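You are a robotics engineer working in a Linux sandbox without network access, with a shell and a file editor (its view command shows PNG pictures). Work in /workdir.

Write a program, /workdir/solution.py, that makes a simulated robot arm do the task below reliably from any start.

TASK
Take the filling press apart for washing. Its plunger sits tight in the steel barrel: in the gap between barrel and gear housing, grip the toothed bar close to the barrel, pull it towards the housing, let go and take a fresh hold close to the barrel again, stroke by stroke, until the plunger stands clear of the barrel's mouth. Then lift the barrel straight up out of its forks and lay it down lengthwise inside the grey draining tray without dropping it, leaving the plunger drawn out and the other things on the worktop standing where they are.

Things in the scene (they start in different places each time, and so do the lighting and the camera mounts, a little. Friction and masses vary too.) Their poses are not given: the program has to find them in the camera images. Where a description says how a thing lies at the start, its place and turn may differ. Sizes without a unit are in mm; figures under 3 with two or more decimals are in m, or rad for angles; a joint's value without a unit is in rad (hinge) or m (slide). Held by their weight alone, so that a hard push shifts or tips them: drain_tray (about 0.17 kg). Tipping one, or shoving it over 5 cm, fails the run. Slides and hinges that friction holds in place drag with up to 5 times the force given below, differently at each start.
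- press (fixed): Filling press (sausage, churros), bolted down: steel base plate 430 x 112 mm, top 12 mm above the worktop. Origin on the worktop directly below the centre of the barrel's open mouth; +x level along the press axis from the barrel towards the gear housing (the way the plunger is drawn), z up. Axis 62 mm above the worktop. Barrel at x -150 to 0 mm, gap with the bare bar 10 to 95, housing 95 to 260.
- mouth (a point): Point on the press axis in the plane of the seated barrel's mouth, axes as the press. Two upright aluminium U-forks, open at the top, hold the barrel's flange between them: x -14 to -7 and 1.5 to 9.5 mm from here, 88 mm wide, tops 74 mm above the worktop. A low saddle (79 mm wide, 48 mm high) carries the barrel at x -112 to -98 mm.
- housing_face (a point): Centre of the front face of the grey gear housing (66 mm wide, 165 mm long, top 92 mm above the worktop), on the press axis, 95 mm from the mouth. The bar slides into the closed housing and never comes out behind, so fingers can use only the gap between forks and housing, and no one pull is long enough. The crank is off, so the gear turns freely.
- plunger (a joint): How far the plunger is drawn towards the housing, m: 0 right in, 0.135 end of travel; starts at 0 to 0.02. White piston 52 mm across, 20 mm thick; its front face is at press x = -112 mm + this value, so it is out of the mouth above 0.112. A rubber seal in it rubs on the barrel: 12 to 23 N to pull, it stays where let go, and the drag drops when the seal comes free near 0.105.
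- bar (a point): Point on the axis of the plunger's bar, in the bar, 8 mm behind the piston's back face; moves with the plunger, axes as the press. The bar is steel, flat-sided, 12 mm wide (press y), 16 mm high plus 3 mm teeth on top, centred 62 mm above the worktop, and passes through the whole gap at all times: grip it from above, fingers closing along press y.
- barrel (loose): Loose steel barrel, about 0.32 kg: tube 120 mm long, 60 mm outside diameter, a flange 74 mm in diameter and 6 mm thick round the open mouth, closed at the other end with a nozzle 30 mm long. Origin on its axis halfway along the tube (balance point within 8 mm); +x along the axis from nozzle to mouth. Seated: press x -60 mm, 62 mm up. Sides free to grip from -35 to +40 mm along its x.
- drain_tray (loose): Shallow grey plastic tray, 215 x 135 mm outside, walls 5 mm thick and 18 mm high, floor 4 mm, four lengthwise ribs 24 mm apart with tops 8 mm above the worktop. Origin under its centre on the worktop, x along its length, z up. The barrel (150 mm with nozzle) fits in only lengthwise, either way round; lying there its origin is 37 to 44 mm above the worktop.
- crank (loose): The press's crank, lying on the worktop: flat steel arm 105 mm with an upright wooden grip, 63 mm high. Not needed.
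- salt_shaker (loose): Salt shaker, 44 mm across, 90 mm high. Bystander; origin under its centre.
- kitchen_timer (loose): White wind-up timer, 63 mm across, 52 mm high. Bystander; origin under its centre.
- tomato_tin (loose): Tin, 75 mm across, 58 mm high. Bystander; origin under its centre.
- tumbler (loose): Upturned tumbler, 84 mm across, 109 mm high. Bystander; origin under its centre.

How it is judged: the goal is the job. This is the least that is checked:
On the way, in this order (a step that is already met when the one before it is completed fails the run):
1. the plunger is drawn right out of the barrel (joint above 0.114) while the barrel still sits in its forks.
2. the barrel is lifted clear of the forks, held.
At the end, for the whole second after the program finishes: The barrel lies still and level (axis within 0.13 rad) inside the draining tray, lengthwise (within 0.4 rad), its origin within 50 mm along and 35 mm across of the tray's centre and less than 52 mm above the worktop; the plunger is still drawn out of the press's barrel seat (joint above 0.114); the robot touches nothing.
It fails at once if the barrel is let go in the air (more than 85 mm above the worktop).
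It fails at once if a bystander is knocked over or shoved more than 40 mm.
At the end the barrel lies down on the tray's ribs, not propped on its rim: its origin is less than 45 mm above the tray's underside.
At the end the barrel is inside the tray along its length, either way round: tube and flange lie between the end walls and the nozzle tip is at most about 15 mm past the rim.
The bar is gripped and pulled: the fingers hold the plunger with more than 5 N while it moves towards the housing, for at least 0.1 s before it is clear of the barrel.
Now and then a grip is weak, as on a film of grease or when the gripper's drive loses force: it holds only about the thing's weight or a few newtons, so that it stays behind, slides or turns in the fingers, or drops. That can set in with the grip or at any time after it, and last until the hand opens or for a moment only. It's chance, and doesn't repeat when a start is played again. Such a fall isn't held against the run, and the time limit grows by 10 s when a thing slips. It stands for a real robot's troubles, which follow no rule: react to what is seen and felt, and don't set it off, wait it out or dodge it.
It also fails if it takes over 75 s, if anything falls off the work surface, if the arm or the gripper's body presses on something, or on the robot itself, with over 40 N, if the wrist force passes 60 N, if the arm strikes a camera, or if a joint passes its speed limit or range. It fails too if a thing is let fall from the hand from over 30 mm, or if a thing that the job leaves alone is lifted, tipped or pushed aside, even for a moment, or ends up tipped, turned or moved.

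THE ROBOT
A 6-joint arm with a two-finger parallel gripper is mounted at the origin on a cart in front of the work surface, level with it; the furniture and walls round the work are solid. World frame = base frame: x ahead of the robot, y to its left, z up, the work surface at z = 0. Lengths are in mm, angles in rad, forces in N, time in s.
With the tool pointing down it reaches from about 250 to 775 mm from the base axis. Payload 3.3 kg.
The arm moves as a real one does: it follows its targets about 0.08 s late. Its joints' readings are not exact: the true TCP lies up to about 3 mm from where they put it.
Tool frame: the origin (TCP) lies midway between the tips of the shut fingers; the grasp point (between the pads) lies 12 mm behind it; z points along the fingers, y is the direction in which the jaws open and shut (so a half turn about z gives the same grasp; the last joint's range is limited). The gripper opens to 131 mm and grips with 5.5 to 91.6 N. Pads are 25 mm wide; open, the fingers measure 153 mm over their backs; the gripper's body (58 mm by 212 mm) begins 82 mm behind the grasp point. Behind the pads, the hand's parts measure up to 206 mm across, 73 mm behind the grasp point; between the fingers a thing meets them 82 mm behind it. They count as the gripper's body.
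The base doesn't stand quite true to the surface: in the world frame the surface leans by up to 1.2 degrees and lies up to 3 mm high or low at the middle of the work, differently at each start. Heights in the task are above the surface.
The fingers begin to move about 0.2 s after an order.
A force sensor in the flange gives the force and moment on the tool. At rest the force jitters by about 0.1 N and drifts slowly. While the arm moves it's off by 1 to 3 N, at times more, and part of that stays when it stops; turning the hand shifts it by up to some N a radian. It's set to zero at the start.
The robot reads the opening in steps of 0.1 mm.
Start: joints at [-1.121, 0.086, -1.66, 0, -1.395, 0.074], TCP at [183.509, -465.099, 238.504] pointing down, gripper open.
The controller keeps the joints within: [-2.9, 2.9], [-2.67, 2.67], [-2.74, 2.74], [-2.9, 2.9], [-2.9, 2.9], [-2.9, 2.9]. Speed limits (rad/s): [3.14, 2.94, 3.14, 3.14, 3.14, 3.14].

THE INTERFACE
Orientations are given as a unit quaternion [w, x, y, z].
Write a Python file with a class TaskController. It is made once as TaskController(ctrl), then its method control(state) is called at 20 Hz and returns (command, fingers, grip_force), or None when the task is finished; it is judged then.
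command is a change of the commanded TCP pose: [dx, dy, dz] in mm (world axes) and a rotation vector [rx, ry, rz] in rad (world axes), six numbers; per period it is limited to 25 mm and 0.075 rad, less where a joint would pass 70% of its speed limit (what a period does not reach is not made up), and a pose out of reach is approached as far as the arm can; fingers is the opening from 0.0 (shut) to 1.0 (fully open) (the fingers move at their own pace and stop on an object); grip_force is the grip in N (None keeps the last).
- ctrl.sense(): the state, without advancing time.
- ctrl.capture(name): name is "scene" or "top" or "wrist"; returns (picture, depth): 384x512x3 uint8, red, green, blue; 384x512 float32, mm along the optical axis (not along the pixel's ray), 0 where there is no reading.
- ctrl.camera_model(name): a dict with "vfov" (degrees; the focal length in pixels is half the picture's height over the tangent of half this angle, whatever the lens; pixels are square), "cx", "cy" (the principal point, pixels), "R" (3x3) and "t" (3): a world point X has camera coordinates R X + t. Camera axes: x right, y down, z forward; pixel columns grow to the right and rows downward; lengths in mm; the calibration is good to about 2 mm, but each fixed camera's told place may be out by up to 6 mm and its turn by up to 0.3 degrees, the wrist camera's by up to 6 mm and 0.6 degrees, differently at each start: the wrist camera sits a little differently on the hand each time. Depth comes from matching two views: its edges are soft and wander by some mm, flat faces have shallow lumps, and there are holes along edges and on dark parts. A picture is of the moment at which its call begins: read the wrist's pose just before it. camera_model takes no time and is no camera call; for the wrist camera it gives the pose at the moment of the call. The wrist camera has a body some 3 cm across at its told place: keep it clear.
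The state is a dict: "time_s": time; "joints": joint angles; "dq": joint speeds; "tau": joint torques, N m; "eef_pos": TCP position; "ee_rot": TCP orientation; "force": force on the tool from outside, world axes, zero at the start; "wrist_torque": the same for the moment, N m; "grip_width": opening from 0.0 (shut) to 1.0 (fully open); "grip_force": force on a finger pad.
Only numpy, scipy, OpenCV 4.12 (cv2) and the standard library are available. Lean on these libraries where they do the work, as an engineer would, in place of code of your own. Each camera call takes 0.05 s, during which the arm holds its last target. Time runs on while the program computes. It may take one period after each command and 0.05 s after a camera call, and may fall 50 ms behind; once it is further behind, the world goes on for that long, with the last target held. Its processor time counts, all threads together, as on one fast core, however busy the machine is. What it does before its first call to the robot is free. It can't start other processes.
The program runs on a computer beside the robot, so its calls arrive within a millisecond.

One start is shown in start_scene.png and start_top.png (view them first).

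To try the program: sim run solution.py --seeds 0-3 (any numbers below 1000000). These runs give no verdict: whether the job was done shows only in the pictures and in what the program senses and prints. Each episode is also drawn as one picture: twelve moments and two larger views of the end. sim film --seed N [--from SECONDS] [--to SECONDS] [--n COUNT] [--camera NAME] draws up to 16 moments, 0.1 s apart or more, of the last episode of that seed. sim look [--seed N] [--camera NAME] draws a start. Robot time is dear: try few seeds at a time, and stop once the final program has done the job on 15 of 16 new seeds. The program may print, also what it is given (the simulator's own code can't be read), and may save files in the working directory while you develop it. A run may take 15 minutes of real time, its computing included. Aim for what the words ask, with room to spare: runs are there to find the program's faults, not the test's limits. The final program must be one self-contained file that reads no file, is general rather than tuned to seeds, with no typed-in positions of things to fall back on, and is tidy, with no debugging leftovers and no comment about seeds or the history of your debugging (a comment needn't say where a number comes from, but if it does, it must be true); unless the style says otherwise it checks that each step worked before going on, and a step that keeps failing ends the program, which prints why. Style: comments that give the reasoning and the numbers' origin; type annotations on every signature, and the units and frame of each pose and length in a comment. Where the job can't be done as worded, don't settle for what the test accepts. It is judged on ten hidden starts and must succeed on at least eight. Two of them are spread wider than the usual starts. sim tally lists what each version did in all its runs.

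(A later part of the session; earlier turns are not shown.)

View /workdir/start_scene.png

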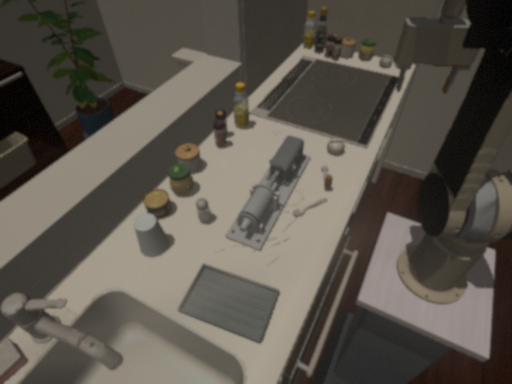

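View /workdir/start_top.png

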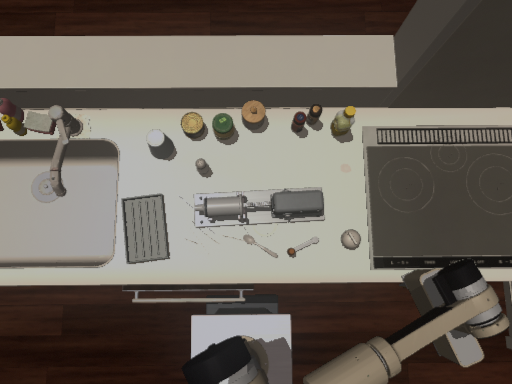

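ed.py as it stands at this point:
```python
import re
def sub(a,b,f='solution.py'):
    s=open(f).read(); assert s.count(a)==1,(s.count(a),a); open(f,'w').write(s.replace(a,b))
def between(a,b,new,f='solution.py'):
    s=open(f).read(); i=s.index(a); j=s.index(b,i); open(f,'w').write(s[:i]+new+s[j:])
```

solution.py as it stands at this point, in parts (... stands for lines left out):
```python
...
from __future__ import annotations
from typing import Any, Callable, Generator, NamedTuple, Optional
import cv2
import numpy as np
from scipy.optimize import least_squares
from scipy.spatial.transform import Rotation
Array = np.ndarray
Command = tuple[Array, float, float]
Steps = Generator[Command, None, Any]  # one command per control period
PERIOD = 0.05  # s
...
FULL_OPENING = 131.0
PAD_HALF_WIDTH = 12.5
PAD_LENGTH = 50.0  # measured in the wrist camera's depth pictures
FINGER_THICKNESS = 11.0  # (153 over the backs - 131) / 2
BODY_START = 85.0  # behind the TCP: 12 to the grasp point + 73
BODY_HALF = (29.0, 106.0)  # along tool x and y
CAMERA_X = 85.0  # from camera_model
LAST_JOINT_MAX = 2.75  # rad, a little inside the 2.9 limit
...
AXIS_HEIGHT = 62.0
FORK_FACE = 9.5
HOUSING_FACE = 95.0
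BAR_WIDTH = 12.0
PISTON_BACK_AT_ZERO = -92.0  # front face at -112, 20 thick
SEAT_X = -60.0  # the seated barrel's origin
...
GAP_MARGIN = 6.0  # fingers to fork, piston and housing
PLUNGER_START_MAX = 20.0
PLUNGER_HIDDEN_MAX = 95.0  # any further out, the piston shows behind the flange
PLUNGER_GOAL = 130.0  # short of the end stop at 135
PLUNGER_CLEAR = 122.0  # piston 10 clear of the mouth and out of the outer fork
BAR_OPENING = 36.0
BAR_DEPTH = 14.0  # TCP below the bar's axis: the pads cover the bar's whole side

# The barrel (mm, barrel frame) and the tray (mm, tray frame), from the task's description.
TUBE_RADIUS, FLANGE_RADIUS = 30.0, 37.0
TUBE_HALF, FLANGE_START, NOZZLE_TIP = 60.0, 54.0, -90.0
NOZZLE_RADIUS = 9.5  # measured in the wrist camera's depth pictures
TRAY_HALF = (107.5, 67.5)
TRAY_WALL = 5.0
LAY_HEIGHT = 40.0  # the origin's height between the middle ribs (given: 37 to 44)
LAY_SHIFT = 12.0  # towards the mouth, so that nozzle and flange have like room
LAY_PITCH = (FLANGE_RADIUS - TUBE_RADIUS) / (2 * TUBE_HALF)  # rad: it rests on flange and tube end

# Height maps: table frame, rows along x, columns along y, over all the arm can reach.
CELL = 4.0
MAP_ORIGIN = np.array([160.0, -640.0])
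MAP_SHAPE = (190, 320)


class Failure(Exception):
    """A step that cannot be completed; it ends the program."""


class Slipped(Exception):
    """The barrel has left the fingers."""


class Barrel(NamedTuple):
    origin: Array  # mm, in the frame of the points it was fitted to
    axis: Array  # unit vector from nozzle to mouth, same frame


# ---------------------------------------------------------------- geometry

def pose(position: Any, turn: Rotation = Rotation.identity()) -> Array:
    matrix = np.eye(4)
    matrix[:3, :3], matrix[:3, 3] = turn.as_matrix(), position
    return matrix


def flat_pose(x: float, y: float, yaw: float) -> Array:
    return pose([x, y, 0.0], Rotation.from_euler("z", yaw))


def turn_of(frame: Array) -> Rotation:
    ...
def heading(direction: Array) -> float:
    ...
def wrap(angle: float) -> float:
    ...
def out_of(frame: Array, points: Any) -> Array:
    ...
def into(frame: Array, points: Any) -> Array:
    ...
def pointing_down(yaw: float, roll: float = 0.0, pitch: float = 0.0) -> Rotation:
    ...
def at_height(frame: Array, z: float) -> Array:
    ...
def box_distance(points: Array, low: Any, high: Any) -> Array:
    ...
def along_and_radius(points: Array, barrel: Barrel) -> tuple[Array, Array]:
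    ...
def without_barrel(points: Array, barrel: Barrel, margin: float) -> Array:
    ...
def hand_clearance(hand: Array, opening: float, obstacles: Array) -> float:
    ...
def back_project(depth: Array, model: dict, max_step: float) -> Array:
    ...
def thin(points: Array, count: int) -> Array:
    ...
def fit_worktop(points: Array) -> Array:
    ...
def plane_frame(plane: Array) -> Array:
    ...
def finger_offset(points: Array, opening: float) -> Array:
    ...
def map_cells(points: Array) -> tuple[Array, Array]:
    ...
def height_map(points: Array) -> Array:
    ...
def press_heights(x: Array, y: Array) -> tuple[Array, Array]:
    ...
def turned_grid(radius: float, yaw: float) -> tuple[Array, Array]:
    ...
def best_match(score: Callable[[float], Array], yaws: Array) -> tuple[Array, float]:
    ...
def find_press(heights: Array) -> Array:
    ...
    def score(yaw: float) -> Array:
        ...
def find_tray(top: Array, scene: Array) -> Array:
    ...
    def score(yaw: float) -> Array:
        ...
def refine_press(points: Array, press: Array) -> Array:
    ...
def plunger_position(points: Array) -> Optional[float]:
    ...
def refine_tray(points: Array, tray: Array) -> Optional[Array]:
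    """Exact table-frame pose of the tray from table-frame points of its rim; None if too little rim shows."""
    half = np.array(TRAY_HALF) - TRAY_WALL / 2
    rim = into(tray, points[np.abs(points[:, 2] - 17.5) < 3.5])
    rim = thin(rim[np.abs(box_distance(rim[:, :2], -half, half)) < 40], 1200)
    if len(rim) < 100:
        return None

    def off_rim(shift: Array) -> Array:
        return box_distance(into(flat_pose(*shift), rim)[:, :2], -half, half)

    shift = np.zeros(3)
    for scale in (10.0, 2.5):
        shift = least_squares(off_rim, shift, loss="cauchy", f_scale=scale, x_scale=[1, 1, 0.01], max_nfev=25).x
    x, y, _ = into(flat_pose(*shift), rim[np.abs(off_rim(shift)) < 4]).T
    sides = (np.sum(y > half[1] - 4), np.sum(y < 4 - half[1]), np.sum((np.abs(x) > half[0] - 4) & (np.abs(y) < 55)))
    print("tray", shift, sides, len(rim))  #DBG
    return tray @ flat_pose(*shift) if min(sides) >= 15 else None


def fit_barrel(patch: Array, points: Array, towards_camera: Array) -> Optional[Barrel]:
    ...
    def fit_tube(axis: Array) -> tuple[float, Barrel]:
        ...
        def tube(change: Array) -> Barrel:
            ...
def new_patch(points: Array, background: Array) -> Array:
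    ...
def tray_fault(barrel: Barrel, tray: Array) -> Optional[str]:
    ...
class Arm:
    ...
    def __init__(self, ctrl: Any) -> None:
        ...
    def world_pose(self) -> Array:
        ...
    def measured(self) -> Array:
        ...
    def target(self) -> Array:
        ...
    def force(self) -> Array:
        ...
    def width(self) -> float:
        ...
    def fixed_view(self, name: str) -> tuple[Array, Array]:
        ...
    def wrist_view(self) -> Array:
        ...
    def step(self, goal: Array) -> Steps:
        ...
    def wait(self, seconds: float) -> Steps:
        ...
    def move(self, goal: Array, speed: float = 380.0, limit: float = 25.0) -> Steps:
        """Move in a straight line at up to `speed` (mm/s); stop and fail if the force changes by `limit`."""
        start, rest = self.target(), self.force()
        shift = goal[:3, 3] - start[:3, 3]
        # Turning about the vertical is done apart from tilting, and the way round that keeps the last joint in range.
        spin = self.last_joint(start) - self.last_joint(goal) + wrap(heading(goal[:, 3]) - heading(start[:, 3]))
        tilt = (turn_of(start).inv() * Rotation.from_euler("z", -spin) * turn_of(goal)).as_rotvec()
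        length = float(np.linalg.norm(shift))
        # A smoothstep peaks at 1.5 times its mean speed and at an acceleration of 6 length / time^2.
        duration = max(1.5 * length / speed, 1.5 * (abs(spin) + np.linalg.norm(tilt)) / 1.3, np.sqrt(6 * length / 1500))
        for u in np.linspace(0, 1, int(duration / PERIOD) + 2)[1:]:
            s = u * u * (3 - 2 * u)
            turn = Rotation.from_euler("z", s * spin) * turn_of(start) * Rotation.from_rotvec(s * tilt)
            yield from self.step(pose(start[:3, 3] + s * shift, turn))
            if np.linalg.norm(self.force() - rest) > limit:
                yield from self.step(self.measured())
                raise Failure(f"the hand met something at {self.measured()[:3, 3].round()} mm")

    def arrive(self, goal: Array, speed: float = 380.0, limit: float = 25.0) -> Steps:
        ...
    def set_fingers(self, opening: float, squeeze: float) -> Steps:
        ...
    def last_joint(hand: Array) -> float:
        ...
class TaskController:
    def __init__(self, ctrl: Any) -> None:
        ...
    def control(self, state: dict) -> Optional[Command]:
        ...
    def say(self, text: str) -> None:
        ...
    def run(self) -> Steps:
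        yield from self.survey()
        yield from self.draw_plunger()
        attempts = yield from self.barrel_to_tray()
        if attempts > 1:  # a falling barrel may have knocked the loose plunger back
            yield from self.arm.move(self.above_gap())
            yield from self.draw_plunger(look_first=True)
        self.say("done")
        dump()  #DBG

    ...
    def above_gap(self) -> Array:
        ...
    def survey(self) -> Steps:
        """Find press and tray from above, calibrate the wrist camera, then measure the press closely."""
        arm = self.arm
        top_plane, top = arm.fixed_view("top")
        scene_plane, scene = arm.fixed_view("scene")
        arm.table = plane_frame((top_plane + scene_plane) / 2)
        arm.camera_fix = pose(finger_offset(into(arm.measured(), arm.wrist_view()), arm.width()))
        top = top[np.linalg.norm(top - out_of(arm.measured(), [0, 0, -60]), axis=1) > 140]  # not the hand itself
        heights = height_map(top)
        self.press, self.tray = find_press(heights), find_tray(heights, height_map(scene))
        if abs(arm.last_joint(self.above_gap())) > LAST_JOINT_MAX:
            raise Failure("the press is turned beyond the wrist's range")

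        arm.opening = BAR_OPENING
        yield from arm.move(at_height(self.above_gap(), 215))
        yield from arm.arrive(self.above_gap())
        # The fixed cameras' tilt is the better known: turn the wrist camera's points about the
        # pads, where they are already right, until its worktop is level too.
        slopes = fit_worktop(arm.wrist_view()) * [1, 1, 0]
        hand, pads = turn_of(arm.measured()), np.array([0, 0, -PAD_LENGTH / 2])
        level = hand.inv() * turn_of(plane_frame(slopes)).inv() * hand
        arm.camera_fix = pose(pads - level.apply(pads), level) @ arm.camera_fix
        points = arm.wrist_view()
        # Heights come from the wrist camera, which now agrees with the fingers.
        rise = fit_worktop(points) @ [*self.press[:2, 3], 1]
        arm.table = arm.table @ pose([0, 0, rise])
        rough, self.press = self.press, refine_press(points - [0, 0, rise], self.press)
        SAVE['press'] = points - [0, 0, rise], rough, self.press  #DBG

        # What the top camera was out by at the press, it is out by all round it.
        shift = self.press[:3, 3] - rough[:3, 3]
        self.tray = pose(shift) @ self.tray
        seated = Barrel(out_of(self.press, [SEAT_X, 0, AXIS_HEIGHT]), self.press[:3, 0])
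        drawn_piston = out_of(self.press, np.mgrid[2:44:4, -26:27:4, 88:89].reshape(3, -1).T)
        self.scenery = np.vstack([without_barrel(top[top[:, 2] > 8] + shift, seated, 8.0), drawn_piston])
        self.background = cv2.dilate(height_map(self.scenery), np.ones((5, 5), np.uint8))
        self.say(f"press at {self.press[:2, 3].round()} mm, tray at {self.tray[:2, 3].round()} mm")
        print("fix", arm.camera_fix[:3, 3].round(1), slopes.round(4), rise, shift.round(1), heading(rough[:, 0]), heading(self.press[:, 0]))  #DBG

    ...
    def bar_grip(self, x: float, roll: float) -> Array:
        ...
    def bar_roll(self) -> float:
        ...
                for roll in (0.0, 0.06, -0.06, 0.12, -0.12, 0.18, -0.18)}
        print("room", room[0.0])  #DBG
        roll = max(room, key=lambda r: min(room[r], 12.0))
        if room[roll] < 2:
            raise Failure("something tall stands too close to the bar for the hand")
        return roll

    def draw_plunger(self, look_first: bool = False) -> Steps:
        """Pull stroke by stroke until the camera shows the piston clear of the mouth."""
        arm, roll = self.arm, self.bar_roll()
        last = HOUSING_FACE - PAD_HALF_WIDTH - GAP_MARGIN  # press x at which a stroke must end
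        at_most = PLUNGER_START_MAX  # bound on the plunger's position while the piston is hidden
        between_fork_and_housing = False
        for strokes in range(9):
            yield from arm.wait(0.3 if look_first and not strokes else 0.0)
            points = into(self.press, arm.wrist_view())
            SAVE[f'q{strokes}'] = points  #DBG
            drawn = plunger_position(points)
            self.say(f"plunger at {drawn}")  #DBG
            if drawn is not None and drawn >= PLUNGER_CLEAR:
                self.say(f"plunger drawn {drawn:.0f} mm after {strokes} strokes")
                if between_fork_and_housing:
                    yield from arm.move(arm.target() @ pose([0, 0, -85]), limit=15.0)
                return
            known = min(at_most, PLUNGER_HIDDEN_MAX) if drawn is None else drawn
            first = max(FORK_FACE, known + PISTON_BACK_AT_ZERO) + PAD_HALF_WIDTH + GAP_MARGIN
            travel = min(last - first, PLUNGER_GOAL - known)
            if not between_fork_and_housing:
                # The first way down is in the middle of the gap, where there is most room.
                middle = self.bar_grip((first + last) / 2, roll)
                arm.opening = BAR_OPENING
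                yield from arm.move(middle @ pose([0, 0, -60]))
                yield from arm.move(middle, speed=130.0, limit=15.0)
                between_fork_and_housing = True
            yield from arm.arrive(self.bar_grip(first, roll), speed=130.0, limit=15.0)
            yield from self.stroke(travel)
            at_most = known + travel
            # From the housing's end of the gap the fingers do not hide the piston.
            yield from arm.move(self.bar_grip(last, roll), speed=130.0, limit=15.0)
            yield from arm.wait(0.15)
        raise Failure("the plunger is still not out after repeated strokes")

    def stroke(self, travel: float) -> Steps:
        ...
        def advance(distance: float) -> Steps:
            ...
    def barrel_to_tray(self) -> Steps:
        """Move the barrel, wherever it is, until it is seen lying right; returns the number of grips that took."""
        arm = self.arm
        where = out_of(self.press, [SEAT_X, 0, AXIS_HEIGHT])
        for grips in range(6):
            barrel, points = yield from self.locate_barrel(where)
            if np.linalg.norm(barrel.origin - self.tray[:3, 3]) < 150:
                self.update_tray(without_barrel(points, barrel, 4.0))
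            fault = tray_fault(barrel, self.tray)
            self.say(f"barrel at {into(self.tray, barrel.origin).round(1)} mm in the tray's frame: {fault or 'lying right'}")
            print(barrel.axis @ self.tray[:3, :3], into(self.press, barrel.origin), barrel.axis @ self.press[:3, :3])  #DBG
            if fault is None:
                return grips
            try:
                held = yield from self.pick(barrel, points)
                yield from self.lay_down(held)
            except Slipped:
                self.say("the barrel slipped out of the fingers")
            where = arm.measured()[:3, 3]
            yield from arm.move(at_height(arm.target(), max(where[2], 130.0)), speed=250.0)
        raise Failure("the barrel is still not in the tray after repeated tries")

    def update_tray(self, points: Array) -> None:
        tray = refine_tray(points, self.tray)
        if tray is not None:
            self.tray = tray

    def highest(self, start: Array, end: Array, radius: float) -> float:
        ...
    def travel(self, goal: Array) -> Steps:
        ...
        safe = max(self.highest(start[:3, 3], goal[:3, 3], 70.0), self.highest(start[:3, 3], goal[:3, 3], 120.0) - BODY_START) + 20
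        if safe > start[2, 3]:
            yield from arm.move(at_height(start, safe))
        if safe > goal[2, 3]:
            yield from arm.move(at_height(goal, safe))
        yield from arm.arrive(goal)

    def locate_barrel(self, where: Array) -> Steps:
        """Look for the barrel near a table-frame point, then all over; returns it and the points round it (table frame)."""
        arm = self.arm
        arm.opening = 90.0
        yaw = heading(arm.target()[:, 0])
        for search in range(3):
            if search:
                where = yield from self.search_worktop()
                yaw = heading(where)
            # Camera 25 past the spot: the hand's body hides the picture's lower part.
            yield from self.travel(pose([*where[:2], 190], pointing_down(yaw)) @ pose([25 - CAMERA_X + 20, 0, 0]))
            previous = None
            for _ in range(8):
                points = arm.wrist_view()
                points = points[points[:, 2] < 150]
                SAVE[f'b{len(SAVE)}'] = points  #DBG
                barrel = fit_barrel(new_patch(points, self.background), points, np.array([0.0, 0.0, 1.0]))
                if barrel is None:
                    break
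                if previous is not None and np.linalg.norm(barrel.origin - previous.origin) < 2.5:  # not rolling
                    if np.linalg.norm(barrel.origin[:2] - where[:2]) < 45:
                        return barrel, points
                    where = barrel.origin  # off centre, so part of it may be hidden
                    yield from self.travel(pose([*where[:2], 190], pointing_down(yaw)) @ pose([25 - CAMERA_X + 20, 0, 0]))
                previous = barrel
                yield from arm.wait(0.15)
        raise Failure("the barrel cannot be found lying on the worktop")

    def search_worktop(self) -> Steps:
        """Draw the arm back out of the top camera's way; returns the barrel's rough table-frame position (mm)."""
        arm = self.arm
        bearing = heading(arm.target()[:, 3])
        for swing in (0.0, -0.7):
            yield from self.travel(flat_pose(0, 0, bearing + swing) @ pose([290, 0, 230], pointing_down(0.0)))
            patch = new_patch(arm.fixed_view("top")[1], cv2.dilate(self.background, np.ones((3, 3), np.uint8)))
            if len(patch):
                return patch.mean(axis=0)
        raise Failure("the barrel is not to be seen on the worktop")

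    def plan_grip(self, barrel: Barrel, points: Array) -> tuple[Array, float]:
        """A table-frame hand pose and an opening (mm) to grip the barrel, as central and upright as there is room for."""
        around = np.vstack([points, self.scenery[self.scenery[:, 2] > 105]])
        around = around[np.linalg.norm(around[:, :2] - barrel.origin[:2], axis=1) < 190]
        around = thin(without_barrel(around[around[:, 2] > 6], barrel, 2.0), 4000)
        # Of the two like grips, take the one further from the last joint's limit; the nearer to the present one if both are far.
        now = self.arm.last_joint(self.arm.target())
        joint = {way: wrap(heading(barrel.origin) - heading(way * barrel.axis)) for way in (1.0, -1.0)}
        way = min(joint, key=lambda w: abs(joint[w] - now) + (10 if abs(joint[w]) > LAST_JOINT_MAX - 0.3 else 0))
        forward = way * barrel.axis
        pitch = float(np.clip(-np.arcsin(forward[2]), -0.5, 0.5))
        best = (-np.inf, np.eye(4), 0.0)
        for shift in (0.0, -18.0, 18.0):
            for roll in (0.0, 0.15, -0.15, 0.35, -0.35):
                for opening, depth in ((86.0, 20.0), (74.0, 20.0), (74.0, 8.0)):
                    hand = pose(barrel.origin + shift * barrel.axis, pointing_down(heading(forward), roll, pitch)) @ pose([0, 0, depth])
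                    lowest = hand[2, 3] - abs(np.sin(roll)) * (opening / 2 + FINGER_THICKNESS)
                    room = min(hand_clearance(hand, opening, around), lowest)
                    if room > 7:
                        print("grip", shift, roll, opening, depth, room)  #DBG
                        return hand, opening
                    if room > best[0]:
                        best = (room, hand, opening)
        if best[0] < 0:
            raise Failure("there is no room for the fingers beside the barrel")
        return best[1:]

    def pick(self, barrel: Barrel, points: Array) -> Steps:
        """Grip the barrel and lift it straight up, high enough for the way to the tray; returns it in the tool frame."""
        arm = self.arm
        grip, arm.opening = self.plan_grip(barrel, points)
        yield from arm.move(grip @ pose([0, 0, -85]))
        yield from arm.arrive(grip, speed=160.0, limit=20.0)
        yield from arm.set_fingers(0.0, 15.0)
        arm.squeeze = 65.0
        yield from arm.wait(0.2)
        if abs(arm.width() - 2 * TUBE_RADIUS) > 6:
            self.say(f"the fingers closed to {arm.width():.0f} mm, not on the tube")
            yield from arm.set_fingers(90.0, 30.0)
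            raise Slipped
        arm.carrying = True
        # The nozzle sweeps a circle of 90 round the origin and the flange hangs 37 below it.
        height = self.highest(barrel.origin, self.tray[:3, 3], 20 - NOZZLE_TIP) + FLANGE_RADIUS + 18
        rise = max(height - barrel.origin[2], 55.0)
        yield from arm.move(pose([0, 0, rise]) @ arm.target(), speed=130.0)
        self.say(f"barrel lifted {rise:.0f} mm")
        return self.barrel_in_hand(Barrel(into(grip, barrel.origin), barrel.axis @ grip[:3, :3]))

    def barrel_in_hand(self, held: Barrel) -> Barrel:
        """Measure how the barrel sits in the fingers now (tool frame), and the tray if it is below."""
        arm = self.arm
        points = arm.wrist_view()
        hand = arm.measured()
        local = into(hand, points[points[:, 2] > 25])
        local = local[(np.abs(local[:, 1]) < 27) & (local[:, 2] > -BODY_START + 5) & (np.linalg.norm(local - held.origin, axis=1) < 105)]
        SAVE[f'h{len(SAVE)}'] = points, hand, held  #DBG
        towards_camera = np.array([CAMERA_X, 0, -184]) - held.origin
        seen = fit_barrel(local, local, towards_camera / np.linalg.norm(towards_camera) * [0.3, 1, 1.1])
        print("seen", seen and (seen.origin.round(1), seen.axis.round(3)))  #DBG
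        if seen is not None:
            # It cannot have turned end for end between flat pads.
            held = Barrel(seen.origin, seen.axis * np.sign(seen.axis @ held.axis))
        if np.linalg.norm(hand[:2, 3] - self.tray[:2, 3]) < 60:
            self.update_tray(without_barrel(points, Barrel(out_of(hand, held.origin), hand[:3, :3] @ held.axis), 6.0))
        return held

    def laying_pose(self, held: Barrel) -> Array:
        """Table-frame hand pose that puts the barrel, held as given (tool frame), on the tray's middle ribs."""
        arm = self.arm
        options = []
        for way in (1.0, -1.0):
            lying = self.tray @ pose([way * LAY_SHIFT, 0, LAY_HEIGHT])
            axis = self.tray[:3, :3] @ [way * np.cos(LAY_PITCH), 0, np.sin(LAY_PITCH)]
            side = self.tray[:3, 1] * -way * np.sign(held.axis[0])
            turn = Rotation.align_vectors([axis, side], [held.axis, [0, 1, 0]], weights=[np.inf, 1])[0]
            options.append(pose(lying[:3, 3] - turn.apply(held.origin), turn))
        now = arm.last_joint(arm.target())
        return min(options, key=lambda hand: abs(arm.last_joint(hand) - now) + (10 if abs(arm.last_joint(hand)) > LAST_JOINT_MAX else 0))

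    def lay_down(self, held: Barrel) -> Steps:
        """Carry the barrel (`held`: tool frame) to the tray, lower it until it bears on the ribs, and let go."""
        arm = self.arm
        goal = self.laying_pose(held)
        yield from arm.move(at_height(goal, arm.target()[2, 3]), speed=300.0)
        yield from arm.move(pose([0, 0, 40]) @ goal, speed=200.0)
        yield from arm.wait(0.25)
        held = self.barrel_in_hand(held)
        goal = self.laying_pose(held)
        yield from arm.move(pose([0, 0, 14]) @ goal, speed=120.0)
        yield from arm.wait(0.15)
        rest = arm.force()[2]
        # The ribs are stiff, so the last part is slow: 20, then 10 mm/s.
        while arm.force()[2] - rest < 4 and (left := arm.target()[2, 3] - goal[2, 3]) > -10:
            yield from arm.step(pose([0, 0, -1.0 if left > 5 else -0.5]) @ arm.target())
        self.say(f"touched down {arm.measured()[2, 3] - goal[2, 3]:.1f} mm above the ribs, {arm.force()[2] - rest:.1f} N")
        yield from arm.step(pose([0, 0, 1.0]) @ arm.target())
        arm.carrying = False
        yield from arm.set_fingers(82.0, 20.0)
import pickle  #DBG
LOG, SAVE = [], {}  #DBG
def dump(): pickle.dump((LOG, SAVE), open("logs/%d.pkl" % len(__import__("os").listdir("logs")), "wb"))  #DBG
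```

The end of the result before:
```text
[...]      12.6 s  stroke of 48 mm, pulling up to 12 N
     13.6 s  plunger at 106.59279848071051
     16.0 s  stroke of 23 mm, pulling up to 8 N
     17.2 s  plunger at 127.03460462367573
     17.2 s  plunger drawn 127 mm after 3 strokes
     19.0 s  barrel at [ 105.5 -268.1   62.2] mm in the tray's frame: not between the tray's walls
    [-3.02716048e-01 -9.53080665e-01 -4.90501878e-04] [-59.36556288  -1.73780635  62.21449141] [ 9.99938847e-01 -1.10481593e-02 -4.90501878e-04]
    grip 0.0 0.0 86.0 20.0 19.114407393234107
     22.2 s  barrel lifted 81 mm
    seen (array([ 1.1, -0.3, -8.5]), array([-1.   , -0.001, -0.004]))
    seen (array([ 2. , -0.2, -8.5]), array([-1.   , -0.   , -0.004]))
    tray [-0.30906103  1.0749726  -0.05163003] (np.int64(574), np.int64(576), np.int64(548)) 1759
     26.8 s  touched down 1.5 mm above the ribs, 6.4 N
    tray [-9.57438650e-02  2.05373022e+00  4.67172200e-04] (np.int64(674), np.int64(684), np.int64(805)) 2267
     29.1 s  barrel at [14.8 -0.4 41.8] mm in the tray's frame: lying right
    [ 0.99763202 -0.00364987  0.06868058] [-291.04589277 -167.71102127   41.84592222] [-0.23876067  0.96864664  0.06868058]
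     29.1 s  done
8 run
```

```bash
cd /workdir; python3 - <<'E'
from ed import *
sub('''class Slipped(Exception):
    """The barrel has left the fingers."""
''','''class Blocked(Failure):
    """A move was stopped by an unexpected force."""


class Slipped(Exception):
    """The barrel is not, or no longer, in the fingers."""
''')
sub('raise Failure(f"the hand met something','raise Blocked(f"the hand met something')
sub('''    axis: Array  # unit vector from nozzle to mouth, same frame
''','''    axis: Array  # unit vector from nozzle to mouth, same frame

    def moved(self, frame: Array) -> Barrel:
        """This barrel, given in `frame`, expressed in the frame's parent."""
        return Barrel(out_of(frame, self.origin), frame[:3, :3] @ self.axis)

    def hang(self) -> float:
        """How far (mm) it reaches below its origin, if the frame's z is up."""
        return max(FLANGE_RADIUS + TUBE_HALF * abs(self.axis[2]), NOZZLE_RADIUS - NOZZLE_TIP * self.axis[2])
''')
between('''    rim = into(tray, points[np.abs''','''    if len(rim) < 100''','''    local = into(tray, points)
    outside = box_distance(local[:, :2], -half, half)
    worktop = local[(outside > 15) & (outside < 70) & (np.abs(local[:, 2]) < 7), 2]
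    rise = float(np.median(worktop)) if len(worktop) > 200 else 0.0
    rim = thin(local[(np.abs(local[:, 2] - rise - TRAY_HEIGHT) < 3.5) & (np.abs(outside) < 40)], 1200)
''')
sub("return tray @ flat_pose(*shift) if","return tray @ flat_pose(*shift) @ pose([0, 0, rise]) if")
sub('print("tray", shift, sides, len(rim))','print("tray", shift.round(2), np.array(sides), round(rise, 1))')
sub("TRAY_WALL = 5.0\n","TRAY_WALL, TRAY_HEIGHT = 5.0, 18.0\n")
sub('''        yield from self.draw_plunger()
''','''        yield from self.draw_plunger(PLUNGER_START_MAX)
''')
sub('''            yield from self.arm.move(self.above_gap())
            yield from self.draw_plunger(look_first=True)
''','''            yield from self.travel(self.above_gap())
            yield from self.draw_plunger(PLUNGER_HIDDEN_MAX)
''')
sub('''    def draw_plunger(self, look_first: bool = False) -> Steps:
        """Pull stroke by stroke until the camera shows the piston clear of the mouth."""
''','''    def draw_plunger(self, at_most: float) -> Steps:
        """From above the gap, pull stroke by stroke until the camera shows the piston clear of the mouth.

        While the piston is hidden, `at_most` (mm) bounds the plunger's position and keeps it off
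        its end stop. A stroke on which the fingers slip gains less, and just costs another.
        """
''')
sub('''        at_most = PLUNGER_START_MAX  # bound on the plunger's position while the piston is hidden
''','')
sub('''            yield from arm.wait(0.3 if look_first and not strokes else 0.0)
''','')
between('''            try:
                held = yield''','''    def update_tray''','''            try:
                held = yield from self.pick(barrel, points)
                yield from self.lay_down(held)
            except Slipped:
                self.say("the barrel is not in the fingers")
            except Blocked as reason:
                if arm.carrying:
                    raise
                self.say(str(reason))
            where = arm.measured()[:3, 3]
            yield from arm.move(arm.target() @ pose([0, 0, -max(125 - where[2], 10.0)]), speed=250.0, limit=35.0)
        raise Failure("the barrel is still not in the tray after repeated tries")

''')
between('''    def locate_barrel''','''    def search_worktop''','''    def locate_barrel(self, where: Array) -> Steps:
        """Look for the barrel near a table-frame point, then all over; returns it and the points round it (table frame)."""
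        arm = self.arm
        arm.opening = 90.0
        for _ in range(4):
            # The hand hides the picture's lower part, so the spot is put halfway between fingers and camera.
            yaw = heading(where) - np.clip(arm.last_joint(arm.target()), -2.4, 2.4)
            yield from self.travel(pose([*where[:2], 190], pointing_down(yaw)) @ pose([-CAMERA_X / 2, 0, 0]))
            barrel, points = yield from self.watch_barrel()
            if barrel is None:
                where = yield from self.search_worktop()
            elif np.linalg.norm(barrel.origin[:2] - where[:2]) > 45:
                where = barrel.origin  # off centre, so part of it may be hidden
            else:
                return barrel, points
        raise Failure("the barrel cannot be found lying still on the worktop")

    def watch_barrel(self) -> Steps:
        """Wait until the barrel lies still in the wrist camera's view; returns it (or None) and the points (table frame)."""
        previous = None
        for _ in range(15):
            points = self.arm.wrist_view()
            points = points[points[:, 2] < 150]
            SAVE[f'b{len(SAVE)}'] = points  #DBG
            barrel = fit_barrel(new_patch(points, self.background), points, np.array([0.0, 0.0, 1.0]))
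            print("  watch", barrel and barrel.origin.round(1))  #DBG
            if barrel is None or (previous is not None and np.linalg.norm(barrel.origin - previous.origin) < 2.0):
                return barrel, points
            previous = barrel
            yield from self.arm.wait(0.2)
        return None, points

''')
between('''    def pick(''','import pickle','''    def pick(self, barrel: Barrel, points: Array) -> Steps:
        """Grip the barrel and lift it straight up, high enough for the way to the tray; returns it in the tool frame."""
        arm = self.arm
        grip, arm.opening = self.plan_grip(barrel, points)
        yield from self.travel(grip @ pose([0, 0, -85]))
        yield from arm.arrive(grip, speed=160.0, limit=15.0)
        yield from arm.set_fingers(0.0, 15.0)
        arm.squeeze = 65.0
        yield from arm.wait(0.2)
        if abs(arm.width() - 2 * TUBE_RADIUS) > 6:
            yield from arm.set_fingers(86.0, 30.0)
            raise Slipped
        arm.carrying = True
        held = barrel.moved(np.linalg.inv(grip))
        # Turning on the way, the nozzle sweeps a circle of 90 round the origin.
        floor = self.highest(barrel.origin, self.tray[:3, 3], 20 - NOZZLE_TIP) + 18
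        try:
            yield from arm.move(pose([0, 0, max(floor + barrel.hang() - barrel.origin[2], 55.0)]) @ grip, speed=130.0)
        except Blocked:  # it is caught, so it has not left its support
            yield from arm.move(pose([0, 0, -3]) @ arm.target(), limit=40.0)
            arm.carrying = False
            yield from arm.set_fingers(86.0, 30.0)
            raise
        # If it has slid or turned in the fingers, it hangs lower.
        held = self.barrel_in_hand(held)
        lifted = held.moved(arm.measured())
        short = floor + lifted.hang() - lifted.origin[2]
        if short > 6:
            yield from arm.move(pose([0, 0, short]) @ arm.target())
        self.say("barrel lifted")
        return held

    def barrel_in_hand(self, held: Barrel) -> Barrel:
        """Measure how the barrel sits in the fingers now (tool frame), and the tray if it is below."""
        arm = self.arm
        points = arm.wrist_view()
        hand = arm.measured()
        local = into(hand, points[points[:, 2] > TRAY_HEIGHT + 7])
        between_pads = (np.abs(local[:, 1]) < TUBE_RADIUS - 3) & (local[:, 2] > 5 - BODY_START)
        local = local[between_pads & (np.linalg.norm(local - held.origin, axis=1) < 15 - NOZZLE_TIP)]
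        SAVE[f'h{len(SAVE)}'] = points, hand, held  #DBG
        seen = fit_barrel(local, local, np.array([0.0, 0.0, -1.0]))
        print("seen", seen and (seen.origin.round(1), seen.axis.round(3)))  #DBG
        if seen is not None and abs(seen.origin[1]) < 6 and abs(seen.axis[1]) < 0.1:  # flat pads allow nothing else
            held = Barrel(seen.origin, seen.axis * np.sign(seen.axis @ held.axis))
        if np.linalg.norm(hand[:2, 3] - self.tray[:2, 3]) < 60:
            self.update_tray(without_barrel(points, held.moved(hand), 6.0))
        return held

    def laying_pose(self, held: Barrel, ways: tuple[float, ...]) -> tuple[Array, float]:
        """Table-frame hand pose that puts the barrel, held as given (tool frame), on the tray's middle ribs.

        The mouth may point along any of `ways` (signs of tray x); the chosen one is returned too.
        """
        arm = self.arm
        tall = self.scenery[(self.scenery[:, 2] > 45) & (np.linalg.norm(self.scenery[:, :2] - self.tray[:2, 3], axis=1) < 280)]
        options = []
        for way in ways:
            axis = self.tray[:3, :3] @ [way * np.cos(LAY_PITCH), 0, np.sin(LAY_PITCH)]
            jaws = self.tray[:3, 1] * -way * np.sign(held.axis[0])
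            upright = Rotation.align_vectors([axis, jaws], [held.axis, [0, 1, 0]], weights=[np.inf, 1])[0]
            for roll in (0.0, 0.15, -0.15):  # about the barrel's axis: lifts one end of the hand's body by 16 mm
                turn = Rotation.from_rotvec(roll * axis) * upright
                hand = pose(out_of(self.tray, [way * LAY_SHIFT, 0, LAY_HEIGHT]) - turn.apply(held.origin), turn)
                if abs(arm.last_joint(hand)) < LAST_JOINT_MAX or len(ways) == 1:
                    cramped = max(0.0, 10 - hand_clearance(hand, RELEASE_OPENING, tall))
                    cost = cramped + abs(roll) + abs(arm.last_joint(hand) - arm.last_joint(arm.target()))
                    options.append((cost, hand, way))
        return min(options, key=lambda option: option[0])[1:]

    def lay_down(self, held: Barrel) -> Steps:
        """Carry the barrel (`held`: tool frame) to the tray, lower it until it bears on the ribs, and let go."""
        arm = self.arm
        goal, way = self.laying_pose(held, (1.0, -1.0))
        yield from arm.move(at_height(goal, arm.target()[2, 3]), speed=300.0)
        for attempt in range(3):
            if attempt:
                yield from arm.move(pose([0, 0, 35]) @ arm.target(), speed=150.0, limit=45.0)
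            yield from arm.wait(0.15)
            held = self.barrel_in_hand(held)
            goal, _ = self.laying_pose(held, (way,))
            yield from arm.move(at_height(goal, arm.target()[2, 3]))
            yield from self.lower(goal)
            held = self.barrel_in_hand(held)
            lying = held.moved(arm.measured())
            fault = tray_fault(lying, self.tray)
            self.say(f"barrel set down: {fault or 'lying right'}")
            if fault is None:
                break
        if lying.origin[2] > LAY_HEIGHT + 20:
            raise Failure("the barrel will not go down into the tray, and letting go would drop it")
        arm.carrying = False
        yield from arm.set_fingers(RELEASE_OPENING, 20.0)

    def lower(self, goal: Array) -> Steps:
        """Go down from above a table-frame hand pose until the load bears on something, at most 10 mm past it."""
        arm = self.arm
        try:
            yield from arm.move(at_height(goal, min(goal[2, 3] + 14, arm.target()[2, 3])), speed=120.0, limit=9.0)
        except Blocked:
            return
        yield from arm.wait(0.15)
        rest = arm.force()[2]
        # The ribs are stiff, so the last part is slow: 20, then 10 mm/s.
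        while arm.force()[2] - rest < 4 and (left := arm.target()[2, 3] - goal[2, 3]) > -10:
            yield from arm.step(pose([0, 0, -1.0 if left > 5 else -0.5]) @ arm.target())
        print(f"touched down {arm.measured()[2, 3] - goal[2, 3]:.1f} mm above the ribs, {arm.force()[2] - rest:.1f} N")  #DBG
        yield from arm.step(pose([0, 0, 1.0]) @ arm.target())  # takes back the arm's lag
''')
sub("LAY_HEIGHT = 40.0","RELEASE_OPENING = 82.0  # clear of the flange, with the fingers' backs inside the tray's walls\nLAY_HEIGHT = 40.0")
sub("yield from arm.move(at_height(self.above_gap(), 215))","yield from arm.move(at_height(self.above_gap(), 215))  # over the bottles, which are up to 200 high")
E
cat > mk.py <<'E'
import sys
mode,delay=sys.argv[1],float(sys.argv[2])
s=open('solution.py').read()
s+=f'''
_Base=TaskController
class TaskController(_Base):
    t0=None
    def control(self,state):
        out=_Base.control(self,state)
        if out is None: return None
        if self.t0 is None and self.arm.carrying: self.t0=state['time_s']
        if self.t0 is not None:
            t=state['time_s']-self.t0-{delay}
            if "{mode}"=="drop" and 0<=t<0.4: return out[0],66/131,out[2]
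            if "{mode}"=="turn" and 0<=t<0.5: return out[0],out[1],5.5
        return out
'''
if mode=='turn': s=s.replace("for shift in (0.0, -18.0, 18.0)","for shift in (-28.0,)")
open('inject.py','w').write(s)
E
python3 mk.py drop 2.3; sim run inject.py --seeds 20
```

```text
seed 20: ran (39.78 s, 1.73 s of it while the program computed)
  peaks (forces smoothed over 0.04 s; joint_speed as a share of its limit): {'wrist_N': 23.85, 'joint_speed': 0.43}
  printed:
    ridge 12.954000473022461
    gap 2.5031893999040515 87.95088112307131
      5.7 s  press at [477. -73.] mm, tray at [533. 235.] mm
    fix [ 0.1 -1.4  2.6] [-0.0056  0.0025 -0.    ] -6.9152281037958705 [1.4 6.9 0. ] -1.6929693744344996 -1.7105312018574388
    room 99.0
      5.8 s  plunger at None
      9.8 s  stroke of 48 mm, pulling up to 14 N
     10.8 s  plunger at None
     13.7 s  stroke of 48 mm, pulling up to 14 N
     14.7 s  plunger at 106.93382352651318
     17.1 s  stroke of 23 mm, pulling up to 9 N
     18.2 s  plunger at 129.91758664501447
     18.2 s  plunger drawn 130 mm after 3 strokes
      watch [483.8 -14.7  62.5]
      watch [483.7 -14.8  62.5]
     20.1 s  barrel at [ -23.3 -253.5   62.5] mm in the tray's frame: not between the tray's walls
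    [-3.73578761e-02 -9.99301939e-01  1.54231337e-04] [-58.59171543  -1.84153188  62.47141036] [ 9.99997223e-01 -2.35144937e-03  1.54231337e-04]
    grip 0.0 0.0 86.0 20.0 19.897697795372565
    seen (array([  1.2,  -0.2, -21.2]), array([-1.   ,  0.002, -0.003]))
     23.8 s  barrel lifted
     25.9 s  the barrel is not in the fingers
      watch [507.5 238.2  42.8]
      watch [507.5 238.4  42.7]
    tray [-5.52  7.05 -0.03] [523 435 526] 1.8
     27.4 s  barrel at [-20.4  -7.   40.9] mm in the tray's frame: not lengthwise
    [ 0.81701876 -0.57223467  0.07090723] [-312.60607297  -13.59407372   42.73834286] [0.57192017 0.81723894 0.07090723]
    grip 0.0 0.0 86.0 20.0 7.256788611508227
    seen (array([  2. ,  -0.6, -20.8]), array([-1.   , -0.018, -0.004]))
    tray [-0.69 -2.04 -0.  ] [1088  391  691] 0.1
     31.0 s  barrel lifted
    seen (array([  1.6,  -0.3, -20.8]), array([-1.   , -0.002, -0.005]))
    tray [0.4  0.59 0.  ] [487 452 426] -0.2
    touched down 0.5 mm above the ribs, 7.7 N
    seen (array([  1.7,  -0.3, -20.7]), array([-1.   , -0.003, -0.012]))
    tray [-0.08 -0.53 -0.  ] [419 386 412] 0.1
     33.8 s  barrel set down: lying right
      watch [543.7 239.3  42.1]
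      watch [543.  239.4  42. ]
    tray [0.36 1.91 0.01] [616 505 618] 0.0
     36.3 s  barrel at [14.6 -1.  40.1] mm in the tray's frame: lying right
    [0.99752783 0.00145833 0.07025747] [-318.5523741   21.4122764   41.9610682] [-0.00293997  0.99752456  0.07025747]
    room 99.0
     38.4 s  plunger at 129.91866095099846
     38.4 s  plunger drawn 130 mm after 0 strokes
     38.4 s  done
seed 20 drawn, picture: /workdir/pics/film_29_20.png
1 run
```

```bash
cd /workdir; f(){ python3 mk.py $1 $2; echo "=== $1 $2"; sim run inject.py --seeds $3 | grep -v "^    \[" | awk '/^seed|peaks/{print} /plunger drawn/{p=1} p&&!/^seed/{print}'; }; f drop 0.0 21; f drop 0.6 22; f drop 1.5 23; f drop 1.85 24; f turn 1.3 25
```

```text
=== drop 0.0
seed 21: ran (38.72 s, 1.32 s of it while the program computed)
  peaks (forces smoothed over 0.04 s; joint_speed as a share of its limit): {'wrist_N': 22.53, 'joint_speed': 0.6}
     17.8 s  plunger drawn 127 mm after 3 strokes
      watch [518.2 -51.9  61.8]
      watch [518.1 -51.6  61.8]
     19.7 s  barrel at [  32.4 -269.5   61.8] mm in the tray's frame: not between the tray's walls
    grip 0.0 0.0 86.0 20.0 23.877982076164688
     23.2 s  the barrel is not in the fingers
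      watch [518.1 -50.9  61.8]
      watch [518.2 -51.7  61.8]
     24.9 s  barrel at [  32.4 -269.7   61.8] mm in the tray's frame: not between the tray's walls
    grip 0.0 0.0 86.0 20.0 19.954033930011867
    seen (array([  2.1,  -0.1, -21.1]), array([-1.   , -0.004, -0.005]))
     28.4 s  barrel lifted
    seen (array([  2.1,  -0. , -21.1]), array([-1.   ,  0.   , -0.007]))
    tray [-4.51 -6.24 -0.01] [343 669 529] -0.9
    touched down 1.4 mm above the ribs, 5.0 N
    seen (array([  1.9,  -0.1, -21.1]), array([-1.   , -0.004, -0.023]))
    tray [ 0.47 -0.47 -0.  ] [411 394 414] 0.5
     32.7 s  barrel set down: lying right
      watch [403.8 190.9  39.3]
      watch [404.8 191.2  39.1]
    tray [-0.44 -0.13  0.  ] [566 544 575] -0.8
     35.1 s  barrel at [-14.4   0.2  40.3] mm in the tray's frame: lying right
    room 99.0
     37.4 s  plunger at 126.71963780373397
     37.4 s  plunger drawn 127 mm after 0 strokes
     37.4 s  done
seed 21 drawn, picture: /workdir/pics/film_30_21.png
1 run
=== drop 0.6
seed 22: stopped at 43.53 s: the program stopped with an error, or used up its computing time (43.53 s, 1.48 s of it while the program computed)
  peaks (forces smoothed over 0.04 s; joint_speed as a share of its limit): {'wrist_N': 19.88, 'joint_speed': 0.29}
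     21.7 s  plunger drawn 127 mm after 4 strokes
      watch [480.1 -24.9  61.9]
      watch [480.1 -25.1  62. ]
     23.6 s  barrel at [ -69.4 -332.4   62. ] mm in the tray's frame: not between the tray's walls
    grip 0.0 0.0 86.0 20.0 16.716551229430973
    seen (array([ 4.4, -0.7, 48.9]), array([-0.977,  0.03 , -0.21 ]))
     27.6 s  the barrel is not in the fingers
      watch [481.3 -22.5  65.5]
      watch [481.2 -22.5  65.5]
     28.7 s  barrel at [ -68.2 -329.9   65.5] mm in the tray's frame: not between the tray's walls
    grip 0.0 0.0 86.0 20.0 23.98881161067353
    seen (array([  1.7,  -0.3, -16.9]), array([-0.998,  0.007, -0.06 ]))
     32.5 s  barrel lifted
    seen (array([  1.9,   0.2, -17. ]), array([-0.998,  0.03 , -0.061]))
    tray [ 0.27 -5.09 -0.06] [541 615 441] 0.7
    touched down 1.0 mm above the ribs, 4.5 N
    seen (array([  2. ,  -0.3, -16.9]), array([-0.998,  0.004, -0.066]))
    tray [-0.12 -0.53 -0.  ] [513 466 467] 0.1
     37.1 s  barrel set down: lying right
      watch [553.4 304.5  41. ]
      watch [264.  313.   19.7]
      watch [-2412.2   367.9  -181.1]
      watch [552.3 304.3  41. ]
      watch [261.3 311.2  19.9]
      watch [1089.7  299.6   80. ]
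      watch [552.6 304.5  41. ]
      watch [553.2 304.5  41. ]
    tray [-0.18  0.85  0.  ] [535 539 601] 0.1
     41.1 s  barrel at [15.2 -0.  40.1] mm in the tray's frame: lying right
    room 99.0
     43.5 s  plunger at 127.44769382141405
     43.5 s  plunger drawn 127 mm after 0 strokes
     43.5 s  done
seed 22 drawn, picture: /workdir/pics/film_31_22.png
1 run
=== drop 1.5
seed 23: stopped at 39.85 s: the program stopped with an error, or used up its computing time (39.85 s, 1.35 s of it while the program computed)
  peaks (forces smoothed over 0.04 s; joint_speed as a share of its limit): {'wrist_N': 22.54, 'joint_speed': 0.45}
     17.8 s  plunger drawn 127 mm after 3 strokes
      watch [558.4 -25.5  61.9]
      watch [558.5 -25.2  62. ]
     19.9 s  barrel at [ 207.  -234.7   62. ] mm in the tray's frame: not between the tray's walls
    grip 0.0 0.0 86.0 20.0 21.000059141495328
    seen (array([  0.9,  -0.2, -20.4]), array([-1.   ,  0.003, -0.003]))
     23.4 s  barrel lifted
     24.7 s  the barrel is not in the fingers
      watch [363.7  83.5  33.5]
      watch [363.5  83.4  33.5]
      watch [362.5  82.1  33.3]
      watch [362.4  82.   33.3]
     27.6 s  barrel at [  -9.2 -178.1   33.3] mm in the tray's frame: not between the tray's walls
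    grip 0.0 0.0 74.0 8.0 17.394957719236853
    seen (array([ 1.3, -0.3, -8.1]), array([-1.   , -0.004, -0.006]))
     31.3 s  barrel lifted
    seen (array([ 1.3, -0.3, -8. ]), array([-1.   , -0.002, -0.004]))
    tray [-1.42 -1.21  0.03] [516 424 429] 0.2
    touched down -0.6 mm above the ribs, 8.5 N
    seen (array([ 1.2, -0.2, -8.1]), array([-1.   , -0.002, -0.011]))
    tray [ 0.02 -0.22  0.  ] [526 473 496] -0.1
     35.1 s  barrel set down: lying right
      watch [426.5 250.5  40.2]
      watch [426.6 250.4  40.3]
    tray [-0.4   2.07  0.  ] [538 521 586] 0.5
     37.6 s  barrel at [14.2 -0.4 39.6] mm in the tray's frame: lying right
    room 99.0
     39.8 s  plunger at 127.80531362277124
     39.8 s  plunger drawn 128 mm after 0 strokes
     39.8 s  done
seed 23 drawn, picture: /workdir/pics/film_32_23.png
1 run
=== drop 1.85
seed 24: stopped at 39.42 s: the program stopped with an error, or used up its computing time (39.42 s, 1.37 s of it while the program computed)
  peaks (forces smoothed over 0.04 s; joint_speed as a share of its limit): {'wrist_N': 18.8, 'joint_speed': 0.56}
     18.5 s  plunger drawn 128 mm after 3 strokes
      watch [455.   47.   62.4]
      watch [455.2  46.7  62.4]
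     20.3 s  barrel at [-180.  -156.2   62.4] mm in the tray's frame: not between the tray's walls
    grip 0.0 0.0 86.0 20.0 19.39613072658331
    seen (array([  2.7,  -0.1, -20.5]), array([-1.   ,  0.001, -0.001]))
     24.1 s  barrel lifted
     25.8 s  the barrel is not in the fingers
      watch [511.8 178.7  47.4]
      watch [511.8 178.9  47.5]
      watch [1495.4  845.9 -167.7]
      watch [512.4 178.8  46.7]
      watch [512.1 178.5  46.7]
    tray [-2.07 -0.72 -0.03] [552 265 168] 0.8
     28.4 s  barrel at [-89.5 -44.1  46. ] mm in the tray's frame: not between the tray's walls
    grip 0.0 0.0 74.0 8.0 18.70285959652843
    seen (array([ 3.7, -0.1, -9.9]), array([-1.   , -0.002, -0.004]))
     31.8 s  barrel lifted
    seen (array([ 3.7, -0.1, -9.8]), array([-1.   , -0.   , -0.001]))
    tray [ 0.28  0.35 -0.  ] [454 383 367] 0.6
    touched down 1.0 mm above the ribs, 4.5 N
    seen (array([ 3.3, -0.1, -9.7]), array([-1.   , -0.005, -0.012]))
    tray [ 0.46 -0.43 -0.  ] [498 444 459] 0.2
     34.6 s  barrel set down: lying right
      watch [575.3 238.2  41.3]
      watch [574.9 238.   41.4]
    tray [-1.12  0.86  0.  ] [598 458 563] -0.7
     37.0 s  barrel at [-15.2  -0.1  40.5] mm in the tray's frame: lying right
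    room 99.0
     39.4 s  plunger at 127.66273988402554
     39.4 s  plunger drawn 128 mm after 0 strokes
     39.4 s  done
seed 24 drawn, picture: /workdir/pics/film_33_24.png
1 run
=== turn 1.3
seed 25: stopped at 31.44 s: the program stopped with an error, or used up its computing time (31.44 s, 0.89 s of it while the program computed)
  peaks (forces smoothed over 0.04 s; joint_speed as a share of its limit): {'wrist_N': 20.85, 'joint_speed': 0.28}
     17.4 s  plunger drawn 122 mm after 3 strokes
      watch [569.9 -20.8  62.5]
      watch [570.  -20.8  62.5]
     19.3 s  barrel at [ 157.2 -333.3   62.5] mm in the tray's frame: not between the tray's walls
    grip -28.0 0.0 74.0 8.0 7.730630056225279
    seen (array([-26.1,  -0.2,  -9.3]), array([-1.   ,  0.005, -0.007]))
     22.8 s  barrel lifted
    seen None
    tray [ 2.08 -0.02 -0.05] [531 418 408] 0.7
    seen None
    tray [-0.48 -0.25 -0.  ] [499 436 427] 0.1
     26.3 s  barrel set down: not lying on the ribs
    seen None
    tray [-0.31 -0.35 -0.  ] [731 656 592] -0.0
    seen None
    tray [-0.07 -0.35 -0.  ] [511 448 452] 0.0
     27.6 s  barrel set down: not lying on the ribs
    seen None
    tray [-0.43 -0.61 -0.01] [736 629 607] -0.0
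    seen None
    tray [ 0.03 -0.54 -0.  ] [512 494 457] 0.0
     28.9 s  barrel set down: not lying on the ribs
      watch [438.3 318.5  42.4]
      watch [437.9 318.5  42.3]
    tray [-0.06  1.16  0.  ] [540 525 587] 0.2
     31.4 s  barrel at [12.5  2.9 41.3] mm in the tray's frame: lying right
     31.4 s  done
seed 25 drawn, picture: /workdir/pics/film_34_25.png
1 run
```

```bash
cd /workdir; ls -la logs | tail -22; du -sh logs; df -h . | tail -1; sim film --seed 25 --from 22.5 --to 30 --n 16 --camera scene
```

```text
drwxr-xr-x 2 agent agent     4096 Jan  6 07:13 .
drwxr-xr-x 6 agent agent     4096 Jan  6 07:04 ..
-rw-r--r-- 1 agent agent 40943924 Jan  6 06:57 0.pkl
-rw-r--r-- 1 agent agent 40520126 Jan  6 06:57 1.pkl
-rw-r--r-- 1 agent agent 45143878 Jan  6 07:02 10.pkl
-rw-r--r-- 1 agent agent 45400050 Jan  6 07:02 11.pkl
-rw-r--r-- 1 agent agent 45078090 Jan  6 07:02 12.pkl
-rw-r--r-- 1 agent agent 45261670 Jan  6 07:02 13.pkl
-rw-r--r-- 1 agent agent 60752706 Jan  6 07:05 14.pkl
-rw-r--r-- 1 agent agent 55681678 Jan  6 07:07 15.pkl
-rw-r--r-- 1 agent agent 67108864 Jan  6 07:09 16.pkl
-rw-r--r-- 1 agent agent 67108864 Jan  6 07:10 17.pkl
-rw-r--r-- 1 agent agent 67108864 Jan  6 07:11 18.pkl
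-rw-r--r-- 1 agent agent 67108864 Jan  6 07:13 19.pkl
-rw-r--r-- 1 agent agent 40762314 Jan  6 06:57 2.pkl
-rw-r--r-- 1 agent agent 40955211 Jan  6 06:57 3.pkl
-rw-r--r-- 1 agent agent 39930298 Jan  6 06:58 4.pkl
-rw-r--r-- 1 agent agent 39525778 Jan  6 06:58 5.pkl
-rw-r--r-- 1 agent agent 45028964 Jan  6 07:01 6.pkl
-rw-r--r-- 1 agent agent 44871036 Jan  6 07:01 7.pkl
-rw-r--r-- 1 agent agent 51542826 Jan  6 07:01 8.pkl
-rw-r--r-- 1 agent agent 49583302 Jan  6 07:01 9.pkl
954M	logs
/dev/vda        252G  3.5G   78G   5% /
picture: /workdir/pics/part_0_25.png
```

View /workdir/pics/part_0_25.png

```bash
cd /workdir; sim film --seed 25 --from 22.5 --to 30 --n 12 --camera wrist
```

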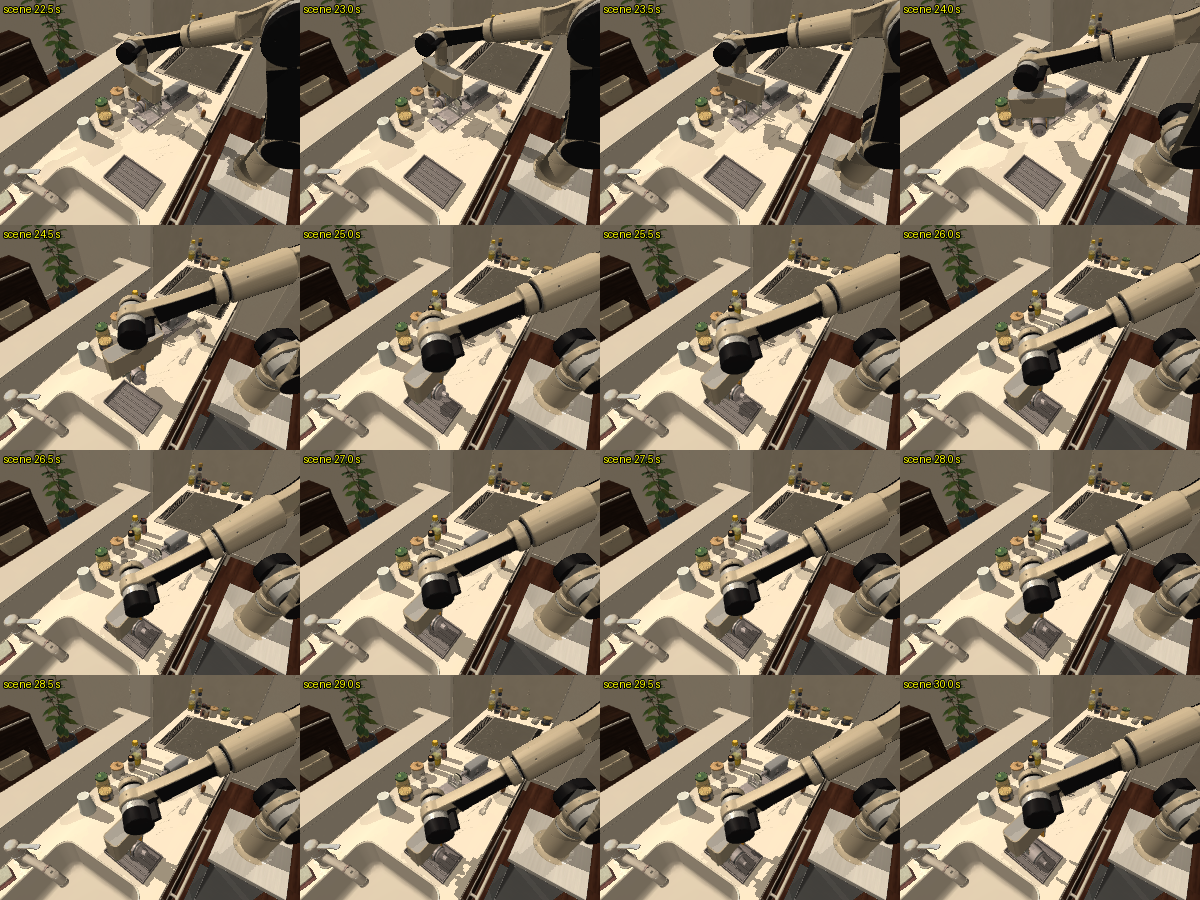

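```text
picture: /workdir/pics/part_1_25.png
```

View /workdir/pics/part_1_25.png

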